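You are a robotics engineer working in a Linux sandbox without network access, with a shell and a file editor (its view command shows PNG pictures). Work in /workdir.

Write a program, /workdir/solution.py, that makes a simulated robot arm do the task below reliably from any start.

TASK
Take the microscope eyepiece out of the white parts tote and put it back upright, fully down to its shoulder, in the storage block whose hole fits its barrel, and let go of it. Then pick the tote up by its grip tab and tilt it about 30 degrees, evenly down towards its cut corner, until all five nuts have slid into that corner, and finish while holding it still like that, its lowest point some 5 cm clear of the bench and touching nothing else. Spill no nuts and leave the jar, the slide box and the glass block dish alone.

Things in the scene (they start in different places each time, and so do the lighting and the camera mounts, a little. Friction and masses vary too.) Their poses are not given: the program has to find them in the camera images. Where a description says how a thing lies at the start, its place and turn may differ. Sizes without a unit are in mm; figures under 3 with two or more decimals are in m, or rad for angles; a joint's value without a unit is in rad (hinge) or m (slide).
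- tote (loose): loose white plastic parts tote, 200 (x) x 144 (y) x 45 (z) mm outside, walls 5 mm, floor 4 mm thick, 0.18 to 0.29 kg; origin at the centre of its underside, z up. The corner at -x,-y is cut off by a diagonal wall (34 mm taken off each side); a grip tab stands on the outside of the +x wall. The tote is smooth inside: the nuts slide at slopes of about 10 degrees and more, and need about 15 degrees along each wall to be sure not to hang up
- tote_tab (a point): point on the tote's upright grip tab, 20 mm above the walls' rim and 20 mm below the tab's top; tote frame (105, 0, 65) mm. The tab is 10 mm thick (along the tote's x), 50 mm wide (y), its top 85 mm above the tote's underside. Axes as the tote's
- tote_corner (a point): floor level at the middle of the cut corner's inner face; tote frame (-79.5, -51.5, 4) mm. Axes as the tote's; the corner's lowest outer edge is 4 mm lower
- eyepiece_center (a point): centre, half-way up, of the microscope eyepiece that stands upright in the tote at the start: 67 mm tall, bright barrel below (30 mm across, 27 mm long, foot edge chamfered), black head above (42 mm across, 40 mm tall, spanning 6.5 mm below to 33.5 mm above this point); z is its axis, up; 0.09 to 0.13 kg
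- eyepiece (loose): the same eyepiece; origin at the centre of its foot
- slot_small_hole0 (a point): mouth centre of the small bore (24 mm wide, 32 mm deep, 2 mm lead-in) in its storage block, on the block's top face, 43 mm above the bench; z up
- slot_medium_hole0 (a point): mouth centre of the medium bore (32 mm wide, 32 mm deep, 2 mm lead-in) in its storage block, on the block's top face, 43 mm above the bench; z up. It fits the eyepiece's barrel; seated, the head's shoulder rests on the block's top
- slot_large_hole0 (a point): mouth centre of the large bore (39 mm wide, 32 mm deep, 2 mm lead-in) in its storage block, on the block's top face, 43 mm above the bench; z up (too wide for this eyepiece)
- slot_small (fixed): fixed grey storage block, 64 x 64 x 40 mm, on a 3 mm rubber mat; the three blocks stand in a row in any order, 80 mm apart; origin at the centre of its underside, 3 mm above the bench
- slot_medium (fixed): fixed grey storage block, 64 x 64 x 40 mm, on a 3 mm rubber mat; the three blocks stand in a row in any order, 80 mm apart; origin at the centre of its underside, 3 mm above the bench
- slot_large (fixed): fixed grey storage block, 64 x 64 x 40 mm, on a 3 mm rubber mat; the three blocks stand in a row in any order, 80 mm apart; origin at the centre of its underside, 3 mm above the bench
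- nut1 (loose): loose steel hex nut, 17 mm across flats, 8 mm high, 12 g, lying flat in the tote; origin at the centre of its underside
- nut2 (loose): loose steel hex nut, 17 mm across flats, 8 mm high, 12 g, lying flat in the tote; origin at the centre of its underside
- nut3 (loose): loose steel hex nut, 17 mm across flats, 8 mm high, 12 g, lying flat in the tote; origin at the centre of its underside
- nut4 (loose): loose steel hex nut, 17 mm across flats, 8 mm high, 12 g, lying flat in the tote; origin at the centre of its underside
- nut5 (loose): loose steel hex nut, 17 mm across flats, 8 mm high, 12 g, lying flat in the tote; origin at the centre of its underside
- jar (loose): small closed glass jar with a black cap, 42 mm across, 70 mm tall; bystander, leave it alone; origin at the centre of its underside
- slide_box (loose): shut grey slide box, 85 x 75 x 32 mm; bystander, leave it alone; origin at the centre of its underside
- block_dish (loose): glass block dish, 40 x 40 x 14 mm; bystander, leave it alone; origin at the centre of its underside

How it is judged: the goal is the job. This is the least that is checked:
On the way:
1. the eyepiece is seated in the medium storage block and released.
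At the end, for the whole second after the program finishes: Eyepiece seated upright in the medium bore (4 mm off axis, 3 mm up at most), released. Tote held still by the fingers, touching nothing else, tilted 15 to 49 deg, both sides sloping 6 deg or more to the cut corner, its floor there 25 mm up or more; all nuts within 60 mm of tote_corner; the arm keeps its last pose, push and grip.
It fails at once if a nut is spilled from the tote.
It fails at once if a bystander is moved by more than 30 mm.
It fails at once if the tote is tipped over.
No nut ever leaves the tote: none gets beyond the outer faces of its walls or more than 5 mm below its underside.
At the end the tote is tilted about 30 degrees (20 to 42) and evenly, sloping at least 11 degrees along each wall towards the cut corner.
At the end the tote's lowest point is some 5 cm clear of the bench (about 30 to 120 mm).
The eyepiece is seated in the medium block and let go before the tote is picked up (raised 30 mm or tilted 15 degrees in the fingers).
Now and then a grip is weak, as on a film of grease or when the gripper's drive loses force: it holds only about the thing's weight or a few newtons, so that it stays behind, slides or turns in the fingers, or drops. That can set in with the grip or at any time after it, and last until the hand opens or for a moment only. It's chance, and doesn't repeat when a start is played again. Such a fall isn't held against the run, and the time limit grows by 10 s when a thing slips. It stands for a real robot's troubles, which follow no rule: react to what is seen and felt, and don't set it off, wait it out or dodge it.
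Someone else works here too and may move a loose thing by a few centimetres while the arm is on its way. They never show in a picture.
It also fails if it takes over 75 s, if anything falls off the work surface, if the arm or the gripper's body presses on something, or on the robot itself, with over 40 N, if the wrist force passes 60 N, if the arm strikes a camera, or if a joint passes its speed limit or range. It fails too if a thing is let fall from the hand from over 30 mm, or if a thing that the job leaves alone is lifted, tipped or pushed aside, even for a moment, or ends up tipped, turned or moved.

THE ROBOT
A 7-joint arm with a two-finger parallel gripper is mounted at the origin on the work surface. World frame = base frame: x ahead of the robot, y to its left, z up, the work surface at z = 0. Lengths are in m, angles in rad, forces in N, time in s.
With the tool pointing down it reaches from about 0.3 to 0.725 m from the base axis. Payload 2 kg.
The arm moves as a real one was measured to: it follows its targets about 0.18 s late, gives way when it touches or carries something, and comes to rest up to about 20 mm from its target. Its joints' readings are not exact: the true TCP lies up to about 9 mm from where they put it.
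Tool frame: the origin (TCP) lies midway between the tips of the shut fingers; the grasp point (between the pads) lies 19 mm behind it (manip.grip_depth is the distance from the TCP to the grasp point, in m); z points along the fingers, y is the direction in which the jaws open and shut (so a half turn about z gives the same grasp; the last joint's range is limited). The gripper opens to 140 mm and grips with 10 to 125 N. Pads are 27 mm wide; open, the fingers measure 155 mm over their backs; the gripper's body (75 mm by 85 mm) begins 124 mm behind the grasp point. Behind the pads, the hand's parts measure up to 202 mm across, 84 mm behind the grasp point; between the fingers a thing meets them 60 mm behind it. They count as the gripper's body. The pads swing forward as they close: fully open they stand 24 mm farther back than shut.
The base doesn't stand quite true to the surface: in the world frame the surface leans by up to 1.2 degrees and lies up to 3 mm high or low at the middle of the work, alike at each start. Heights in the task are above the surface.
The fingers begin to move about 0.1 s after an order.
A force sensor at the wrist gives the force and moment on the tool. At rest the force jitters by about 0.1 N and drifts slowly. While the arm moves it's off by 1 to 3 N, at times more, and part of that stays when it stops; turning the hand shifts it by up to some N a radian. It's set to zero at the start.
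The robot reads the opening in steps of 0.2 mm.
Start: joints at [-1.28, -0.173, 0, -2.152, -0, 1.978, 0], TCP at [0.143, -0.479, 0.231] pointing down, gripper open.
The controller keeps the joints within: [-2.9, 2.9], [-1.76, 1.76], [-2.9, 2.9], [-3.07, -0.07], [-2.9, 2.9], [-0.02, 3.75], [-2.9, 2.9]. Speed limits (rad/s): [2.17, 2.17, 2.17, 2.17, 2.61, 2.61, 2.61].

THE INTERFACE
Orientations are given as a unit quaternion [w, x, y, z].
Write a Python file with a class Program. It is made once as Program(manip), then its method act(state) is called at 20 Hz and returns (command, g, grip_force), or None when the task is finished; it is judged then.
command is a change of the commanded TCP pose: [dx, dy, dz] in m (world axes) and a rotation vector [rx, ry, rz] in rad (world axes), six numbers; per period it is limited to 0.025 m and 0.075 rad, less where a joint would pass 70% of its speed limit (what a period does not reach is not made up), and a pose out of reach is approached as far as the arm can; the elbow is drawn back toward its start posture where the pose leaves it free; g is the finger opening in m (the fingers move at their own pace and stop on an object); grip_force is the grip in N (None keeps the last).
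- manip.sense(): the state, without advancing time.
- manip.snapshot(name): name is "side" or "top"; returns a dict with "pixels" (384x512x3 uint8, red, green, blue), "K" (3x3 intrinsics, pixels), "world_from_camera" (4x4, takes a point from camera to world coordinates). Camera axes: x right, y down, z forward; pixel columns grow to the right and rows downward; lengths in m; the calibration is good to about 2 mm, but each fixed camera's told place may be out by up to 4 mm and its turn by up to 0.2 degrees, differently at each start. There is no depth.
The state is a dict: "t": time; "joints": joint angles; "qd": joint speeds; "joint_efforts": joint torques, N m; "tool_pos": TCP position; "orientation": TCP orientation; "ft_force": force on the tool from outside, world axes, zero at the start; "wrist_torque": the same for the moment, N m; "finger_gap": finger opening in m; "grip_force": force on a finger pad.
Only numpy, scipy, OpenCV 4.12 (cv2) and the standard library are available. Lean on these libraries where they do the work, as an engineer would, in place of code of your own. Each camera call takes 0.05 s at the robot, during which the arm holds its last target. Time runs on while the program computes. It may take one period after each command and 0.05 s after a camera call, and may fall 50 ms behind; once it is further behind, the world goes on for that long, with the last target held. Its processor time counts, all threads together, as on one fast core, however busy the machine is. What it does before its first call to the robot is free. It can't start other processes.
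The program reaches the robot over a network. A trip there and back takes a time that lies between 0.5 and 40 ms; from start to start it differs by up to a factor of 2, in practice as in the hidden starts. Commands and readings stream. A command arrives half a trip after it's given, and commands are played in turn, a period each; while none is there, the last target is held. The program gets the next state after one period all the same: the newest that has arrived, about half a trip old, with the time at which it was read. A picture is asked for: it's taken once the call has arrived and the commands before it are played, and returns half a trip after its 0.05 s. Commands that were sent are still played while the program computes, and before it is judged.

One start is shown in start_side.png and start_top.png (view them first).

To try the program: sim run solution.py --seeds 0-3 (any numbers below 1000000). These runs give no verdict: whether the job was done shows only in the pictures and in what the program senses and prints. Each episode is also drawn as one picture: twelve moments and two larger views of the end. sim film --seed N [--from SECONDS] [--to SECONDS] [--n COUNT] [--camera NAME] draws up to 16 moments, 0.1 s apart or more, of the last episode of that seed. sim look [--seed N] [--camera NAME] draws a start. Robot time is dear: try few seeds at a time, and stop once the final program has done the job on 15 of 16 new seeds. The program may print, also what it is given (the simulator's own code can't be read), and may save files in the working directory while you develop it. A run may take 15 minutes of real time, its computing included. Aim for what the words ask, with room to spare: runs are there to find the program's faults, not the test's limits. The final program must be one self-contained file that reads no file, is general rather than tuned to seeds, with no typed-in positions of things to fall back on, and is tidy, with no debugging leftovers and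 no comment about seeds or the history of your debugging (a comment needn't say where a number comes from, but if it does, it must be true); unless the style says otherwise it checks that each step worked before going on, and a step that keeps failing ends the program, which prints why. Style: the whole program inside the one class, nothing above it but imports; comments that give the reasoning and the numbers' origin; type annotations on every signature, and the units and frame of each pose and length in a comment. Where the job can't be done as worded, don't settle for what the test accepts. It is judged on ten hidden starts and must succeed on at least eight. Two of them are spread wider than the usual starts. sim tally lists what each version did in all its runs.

View /workdir/start_side.png

View /workdir/start_top.png

```bash
cd /workdir; ls -la; sim --help; sim run --help; sim look --help; sim film --help; nproc; python3 -c "import cv2,scipy,numpy;print(cv2.__version__,scipy.__version__,numpy.__version__)"
```

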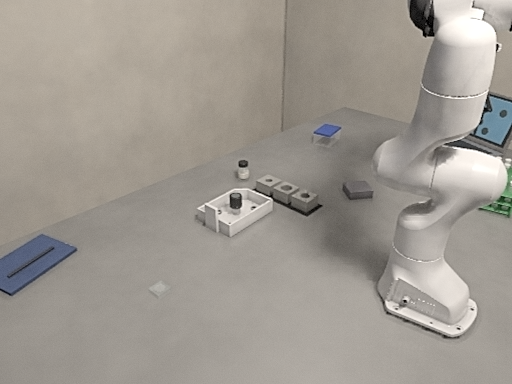

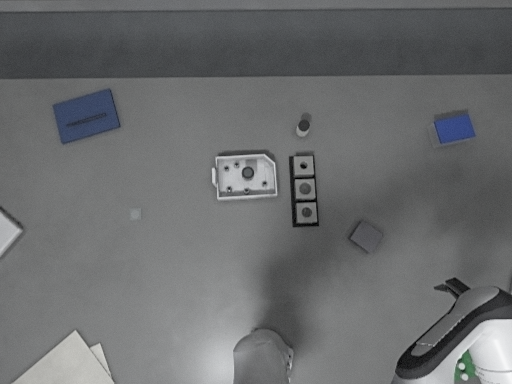

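```text
total 480
drwxr-xr-x  3 agent agent   4096 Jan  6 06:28 .
drwxr-xr-x 23 root  root    4096 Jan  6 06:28 ..
drwxr-xr-x  2 agent agent   4096 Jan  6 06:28 pics
-rw-r--r--  1 agent agent 240136 Jan  1  1970 start_side.png
-rw-r--r--  1 agent agent 235428 Jan  1  1970 start_top.png
usage: sim [-h] {run,look,film,tally} ...

positional arguments:
  {run,look,film,tally}

options:
  -h, --help            show this help message and exit
usage: sim run [-h] [--seeds SEEDS] [--film] program

positional arguments:
  program

options:
  -h, --help     show this help message and exit
  --seeds SEEDS
  --film
usage: sim look [-h] [--seed SEED] [--camera CAMERA]

options:
  -h, --help       show this help message and exit
  --seed SEED
  --camera CAMERA
usage: sim film [-h] [--seed SEED] [--from START] [--to STOP] [--n N]
                [--camera CAMERA]

options:
  -h, --help       show this help message and exit
  --seed SEED
  --from START
  --to STOP
  --n N
  --camera CAMERA
4
4.12.0 1.16.1 2.3.5
```

```bash
cd /workdir; ls pics; sim tally; for s in 0 1; do sim look --seed $s; done; sim look --seed 0 --camera foo; ls pics; python3 -c "import matplotlib" ; python3 -c "import mujoco"
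```

```bash
cd /workdir; python3 -c "
import cv2,numpy as np
a=cv2.imread('start_top.png')[100:260,180:400];b=cv2.imread('start_side.png')[130:260,170:390]
cv2.imwrite('z.png',np.vstack([cv2.resize(x,None,fx=5,fy=5,interpolation=cv2.INTER_CUBIC) for x in (a,b)]))"
```

View /workdir/z.png

```text
no runs yet
picture: /workdir/pics/look_1.png
picture: /workdir/pics/look_2.png
look_1.png
look_2.png
refused: cameras: side, top
Traceback (most recent call last):
  File "<string>", line 1, in <module>
    import matplotlib
ModuleNotFoundError: No module named 'matplotlib'
```

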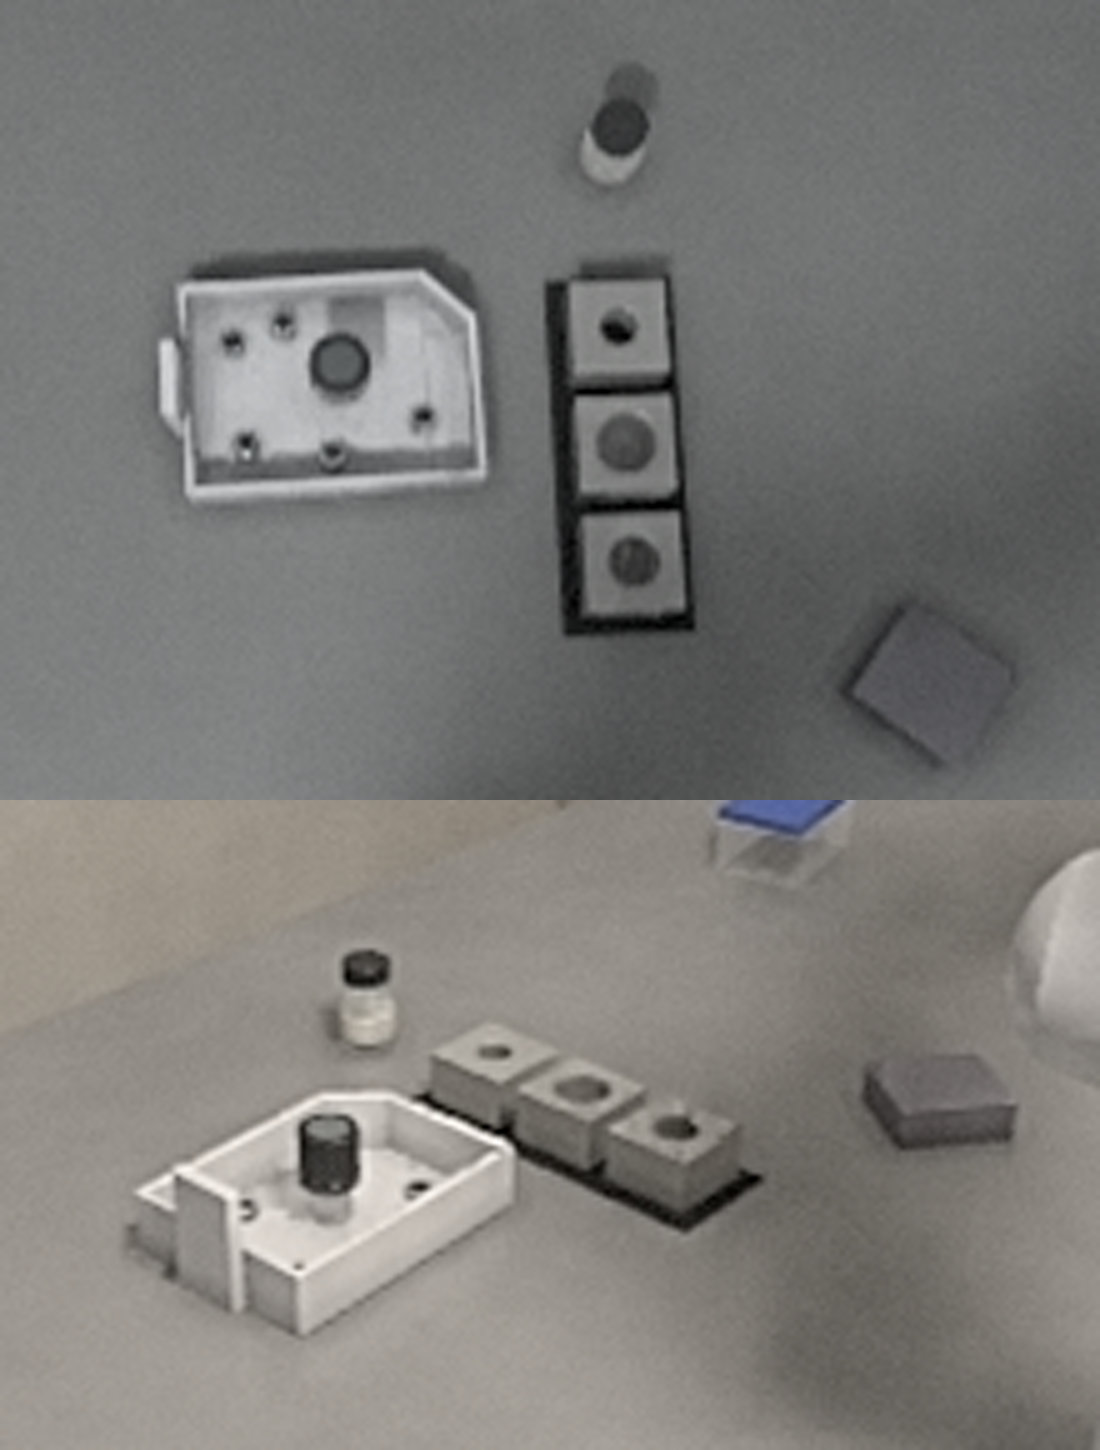

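```bash
cd /workdir; mkdir -p d; cat > cap.py <<'E'
import numpy as np, pickle, time, os
class Program:
    def __init__(s, manip): s.m=manip
    def act(s, st):
        n=len([f for f in os.listdir('d') if f.startswith('cap')])
        o={c:[s.m.snapshot(c) for _ in range(2)] for c in('top','side')}
        o['st']=st
        fn='d/cap%d.pkl'%time.time_ns()
        pickle.dump(o,open(fn,'wb'))
        np.set_printoptions(precision=4,suppress=True)
        print(fn, s.m.grip_depth, [a for a in dir(s.m) if a[0]!='_'])
        if n==0:
            print(st)
            for c in('top','side'): print(o[c][0].keys(),o[c][0]['K'],o[c][0]['world_from_camera'])
        return None
E
time sim run cap.py --seeds 0-11; ls d pics
```

```text
seed 0: ran (1.57 s)
  peaks (forces smoothed over 0.04 s; joint_speed as a share of its limit): {'wrist_N': 0.05, 'joint_speed': 0.0}
  printed:
    d/cap1799216943009343412.pkl 0.0188 ['MotionError', 'grip_depth', 'sense', 'snapshot']
    {'t': 0.0, 'joints': array([-1.28  , -0.1741,  0.    , -2.1577, -0.    ,  1.9782,  0.    ]), 'qd': array([-0.0036, -0.0013, -0.0032, -0.0002,  0.0018,  0.0046,  0.0003]), 'joint_efforts': array([  0.0397, -26.2438,  -0.146 ,  24.5948,   0.6544,   2.738 ,
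            -0.0025]), 'tool_pos': array([ 0.1426, -0.4766,  0.2287]), 'orientation': array([-0.0016,  0.8021, -0.5972, -0.0022]), 'ft_force': array([0., 0., 0.]), 'wrist_torque': array([-0.0022, -0.0014, -0.0032]), 'grip_force': 0.0, 'finger_gap': 0.139913}
    dict_keys(['pixels', 'K', 'world_from_camera']) [[355.1722   0.     255.6288]
     [  0.     355.1722 188.9188]
     [  0.       0.       1.    ]] [[-0.0247 -0.9782  0.2063  0.2935]
     [-0.9996  0.0213 -0.0186  0.0271]
     [ 0.0138 -0.2067 -0.9783  1.1829]
     [ 0.      0.      0.      1.    ]]
    dict_keys(['pixels', 'K', 'world_from_camera']) [[408.0529   0.     251.0134]
     [  0.     408.0529 194.2227]
     [  0.       0.       1.    ]] [[-0.7124 -0.3486  0.609  -0.2551]
     [-0.7014  0.3255 -0.6342  0.8252]
     [ 0.0229 -0.8789 -0.4764  0.6778]
     [ 0.      0.      0.      1.    ]]
seed 1: ran (1.57 s)
  peaks (forces smoothed over 0.04 s; joint_speed as a share of its limit): {'wrist_N': 0.05, 'joint_speed': 0.0}
  printed:
    d/cap1799216942801126185.pkl 0.0188 ['MotionError', 'grip_depth', 'sense', 'snapshot']
    {'t': 0.0, 'joints': array([-1.28  , -0.1741,  0.    , -2.1577,  0.    ,  1.9782, -0.    ]), 'qd': array([-0.0031,  0.    ,  0.0034,  0.0028,  0.0022,  0.002 ,  0.0013]), 'joint_efforts': array([  0.0409, -26.2354,  -0.1419,  24.6048,   0.6619,   2.7413,
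            -0.0026]), 'tool_pos': array([ 0.1426, -0.4766,  0.2287]), 'orientation': array([-0.0016,  0.8021, -0.5972, -0.0022]), 'ft_force': array([0., 0., 0.]), 'wrist_torque': array([ 0.0032, -0.0073,  0.0022]), 'grip_force': 0.0, 'finger_gap': 0.139913}
    dict_keys(['pixels', 'K', 'world_from_camera']) [[355.1722   0.     255.6288]
     [  0.     355.1722 188.9188]
     [  0.       0.       1.    ]] [[-0.0407 -0.976   0.214   0.2784]
     [-0.9991  0.0381 -0.0162  0.0372]
     [ 0.0077 -0.2145 -0.9767  1.2053]
     [ 0.      0.      0.      1.    ]]
    dict_keys(['pixels', 'K', 'world_from_camera']) [[408.0529   0.     251.0134]
     [  0.     408.0529 194.2227]
     [  0.       0.       1.    ]] [[-0.7276 -0.3244  0.6044 -0.2557]
     [-0.6858  0.3595 -0.6328  0.8399]
     [-0.012  -0.8749 -0.4841  0.6917]
     [ 0.      0.      0.      1.    ]]
seed 2: ran (1.57 s)
  peaks (forces smoothed over 0.04 s; joint_speed as a share of its limit): {'wrist_N': 0.05, 'joint_speed': 0.0}
  printed:
    d/cap1799216943536651241.pkl 0.0188 ['MotionError', 'grip_depth', 'sense', 'snapshot']
    {'t': 0.0, 'joints': array([-1.28  , -0.1741,  0.    , -2.1577, -0.    ,  1.9782,  0.    ]), 'qd': array([ 0.002 ,  0.0014,  0.0017, -0.0027,  0.0018,  0.0003,  0.0002]), 'joint_efforts': array([  0.0396, -26.2431,  -0.1546,  24.5947,   0.6567,   2.7386,
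            -0.0116]), 'tool_pos': array([ 0.1426, -0.4766,  0.2287]), 'orientation': array([-0.0016,  0.8021, -0.5972, -0.0022]), 'ft_force': array([0., 0., 0.]), 'wrist_torque': array([ 0.0008,  0.0042, -0.0023]), 'grip_force': 0.0, 'finger_gap': 0.139913}
    dict_keys(['pixels', 'K', 'world_from_camera']) [[355.1722   0.     255.6288]
     [  0.     355.1722 188.9188]
     [  0.       0.       1.    ]] [[-0.1079 -0.972   0.2087  0.288 ]
     [-0.994   0.1016 -0.0407  0.0552]
     [ 0.0184 -0.2118 -0.9771  1.2081]
     [ 0.      0.      0.      1.    ]]
    dict_keys(['pixels', 'K', 'world_from_camera']) [[408.0529   0.     251.0134]
     [  0.     408.0529 194.2227]
     [  0.       0.       1.    ]] [[-0.7177 -0.3468  0.6038 -0.26  ]
     [-0.6962  0.3411 -0.6316  0.843 ]
     [ 0.0131 -0.8737 -0.4863  0.7131]
     [ 0.      0.      0.      1.    ]]
seed 3: ran (1.61 s)
  peaks (forces smoothed over 0.04 s; joint_speed as a share of its limit): {'wrist_N': 0.05, 'joint_speed': 0.0}
  printed:
    d/cap1799216943543734021.pkl 0.0188 ['MotionError', 'grip_depth', 'sense', 'snapshot']
    {'t': 0.0, 'joints': array([-1.28  , -0.1741, -0.    , -2.1577,  0.    ,  1.9782,  0.    ]), 'qd': array([ 0.0002,  0.0021, -0.001 , -0.0019,  0.0001, -0.0027, -0.0002]), 'joint_efforts': array([  0.0482, -26.2395,  -0.1502,  24.587 ,   0.6565,   2.7435,
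            -0.0009]), 'tool_pos': array([ 0.1426, -0.4766,  0.2287]), 'orientation': array([-0.0016,  0.8021, -0.5972, -0.0022]), 'ft_force': array([0., 0., 0.]), 'wrist_torque': array([-0.0021, -0.003 , -0.0045]), 'grip_force': 0.0, 'finger_gap': 0.139913}
    dict_keys(['pixels', 'K', 'world_from_camera']) [[355.1722   0.     255.6288]
     [  0.     355.1722 188.9188]
     [  0.       0.       1.    ]] [[ 0.023  -0.9834  0.1798  0.3013]
     [-0.9997 -0.0242 -0.0045  0.0383]
     [ 0.0088 -0.1796 -0.9837  1.2098]
     [ 0.      0.      0.      1.    ]]
    dict_keys(['pixels', 'K', 'world_from_camera']) [[408.0529   0.     251.0134]
     [  0.     408.0529 194.2227]
     [  0.       0.       1.    ]] [[-0.7229 -0.328   0.6082 -0.2755]
     [-0.6907  0.3186 -0.6492  0.8471]
     [ 0.0192 -0.8893 -0.4569  0.6771]
     [ 0.      0.      0.      1.    ]]
seed 4: ran (1.56 s)
  peaks (forces smoothed over 0.04 s; joint_speed as a share of its limit): {'wrist_N': 0.05, 'joint_speed': 0.0}
  printed:
    d/cap1799216946199369492.pkl 0.0188 ['MotionError', 'grip_depth', 'sense', 'snapshot']
seed 5: ran (1.58 s)
  peaks (forces smoothed over 0.04 s; joint_speed as a share of its limit): {'wrist_N': 0.05, 'joint_speed': 0.0}
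  printed:
    d/cap1799216946426426449.pkl 0.0188 ['MotionError', 'grip_depth', 'sense', 'snapshot']
seed 6: ran (1.59 s)
  peaks (forces smoothed over 0.04 s; joint_speed as a share of its limit): {'wrist_N': 0.05, 'joint_speed': 0.0}
  printed:
    d/cap1799216947140726636.pkl 0.0188 ['MotionError', 'grip_depth', 'sense', 'snapshot']
seed 7: ran (1.57 s)
  peaks (forces smoothed over 0.04 s; joint_speed as a share of its limit): {'wrist_N': 0.05, 'joint_speed': 0.0}
  printed:
    d/cap1799216946972802836.pkl 0.0188 ['MotionError', 'grip_depth', 'sense', 'snapshot']
seed 8: ran (1.59 s)
  peaks (forces smoothed over 0.04 s; joint_speed as a share of its limit): {'wrist_N': 0.05, 'joint_speed': 0.0}
  printed:
    d/cap1799216950112972959.pkl 0.0188 ['MotionError', 'grip_depth', 'sense', 'snapshot']
seed 9: ran (1.57 s)
  peaks (forces smoothed over 0.04 s; joint_speed as a share of its limit): {'wrist_N': 0.05, 'joint_speed': 0.0}
  printed:
    d/cap1799216950095022770.pkl 0.0188 ['MotionError', 'grip_depth', 'sense', 'snapshot']
seed 10: ran (1.57 s)
  peaks (forces smoothed over 0.04 s; joint_speed as a share of its limit): {'wrist_N': 0.05, 'joint_speed': 0.0}
  printed:
    d/cap1799216950412529351.pkl 0.0188 ['MotionError', 'grip_depth', 'sense', 'snapshot']
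seed 11: ran (1.59 s)
  peaks (forces smoothed over 0.04 s; joint_speed as a share of its limit): {'wrist_N': 0.05, 'joint_speed': 0.0}
  printed:
    d/cap1799216951095926270.pkl 0.0188 ['MotionError', 'grip_depth', 'sense', 'snapshot']
12 run
d:
cap1799216942801126185.pkl
cap1799216943009343412.pkl
cap1799216943536651241.pkl
cap1799216943543734021.pkl
cap1799216946199369492.pkl
cap1799216946426426449.pkl
cap1799216946972802836.pkl
cap1799216947140726636.pkl
cap1799216950095022770.pkl
cap1799216950112972959.pkl
cap1799216950412529351.pkl
cap1799216951095926270.pkl

pics:
look_1.png
look_2.png

real	0m11.170s
user	0m0.023s
sys	0m0.003s
```

```bash
cd /workdir; cat > mont.py <<'E'
import cv2,numpy as np,pickle,glob
fs=sorted(glob.glob('d/cap*'))
D=[pickle.load(open(f,'rb')) for f in fs]
for c,sl in(('top',np.s_[70:300,100:420]),('side',np.s_[110:340,100:420])):
    ims=[cv2.resize(d[c][0]['pixels'][sl][...,::-1],None,fx=2,fy=2,interpolation=cv2.INTER_CUBIC) for d in D]
    cv2.imwrite(f'm_{c}.png',np.vstack([np.hstack(ims[i:i+3]) for i in range(0,12,3)]))
print([np.std(d['top'][0]['pixels'].astype(float)-d['top'][1]['pixels']) for d in D])
E
python3 mont.py
```

View /workdir/m_top.png

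View /workdir/m_side.png

```text
[np.float64(2.882656024884073), np.float64(2.9076237897695103), np.float64(2.871572937986801), np.float64(2.8623139150175367), np.float64(2.888263642291075), np.float64(2.8894912180190913), np.float64(2.869320182816763), np.float64(2.8649328641163865), np.float64(2.896193079263167), np.float64(2.8873414333333005), np.float64(2.8845788381567714), np.float64(2.877556813732112)]
```

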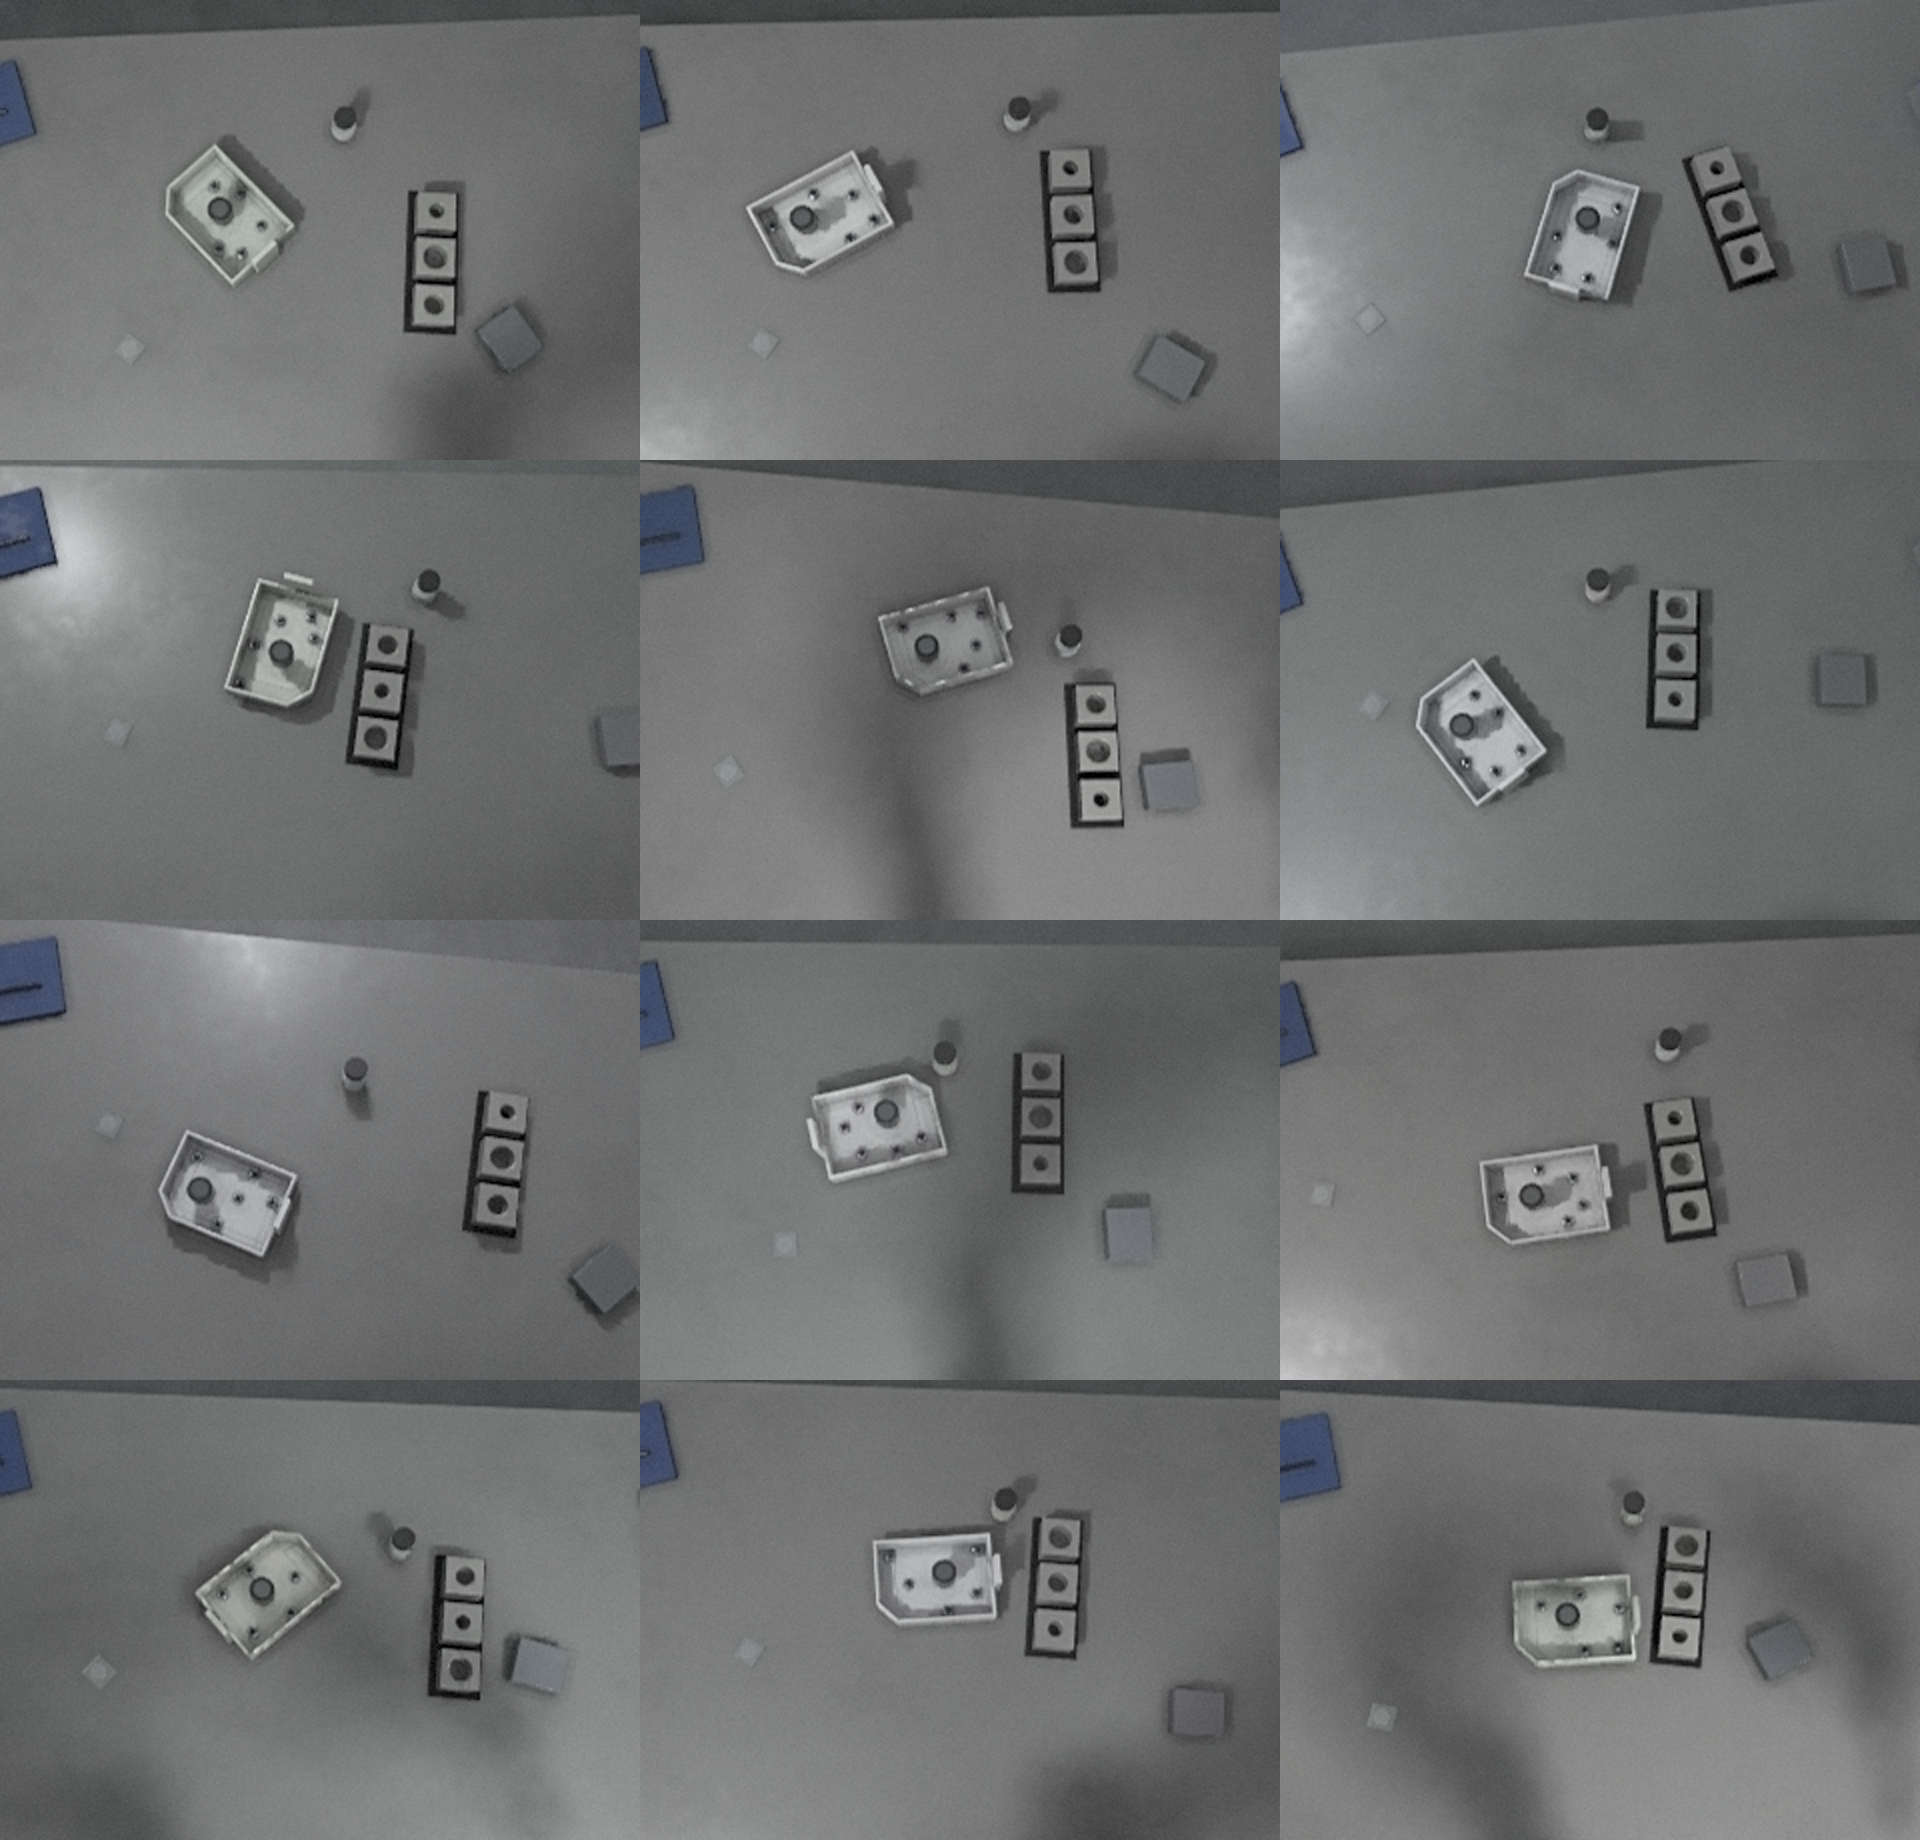

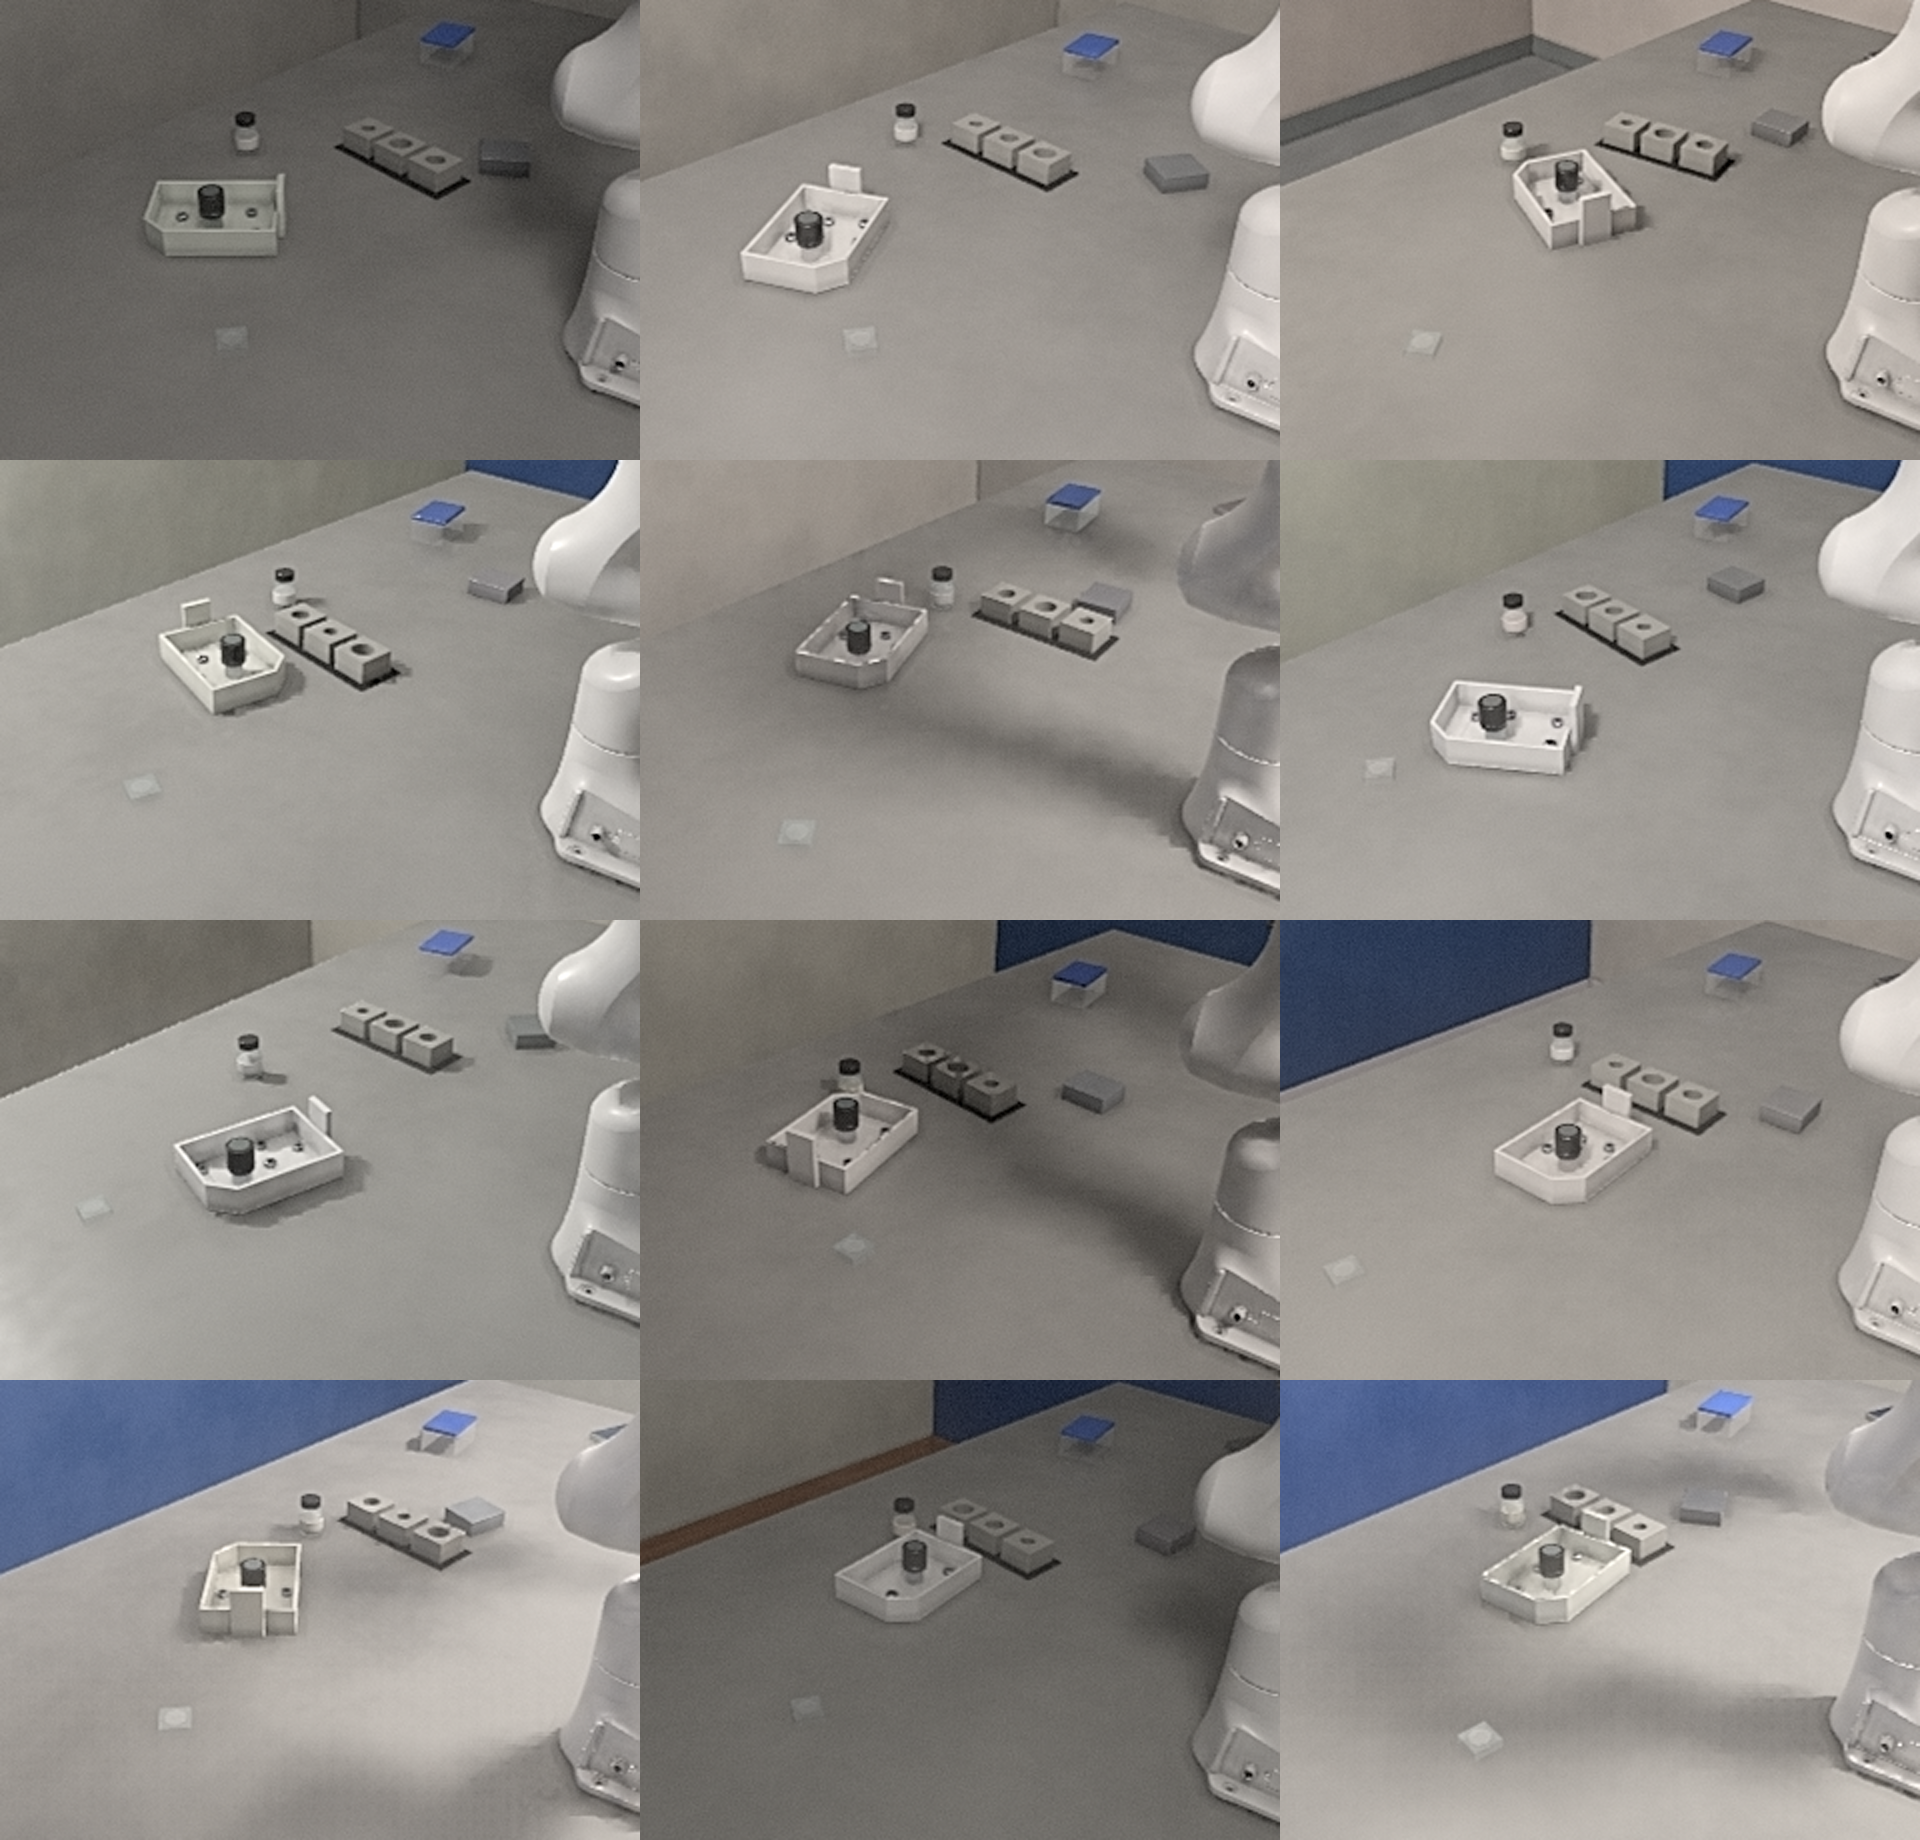

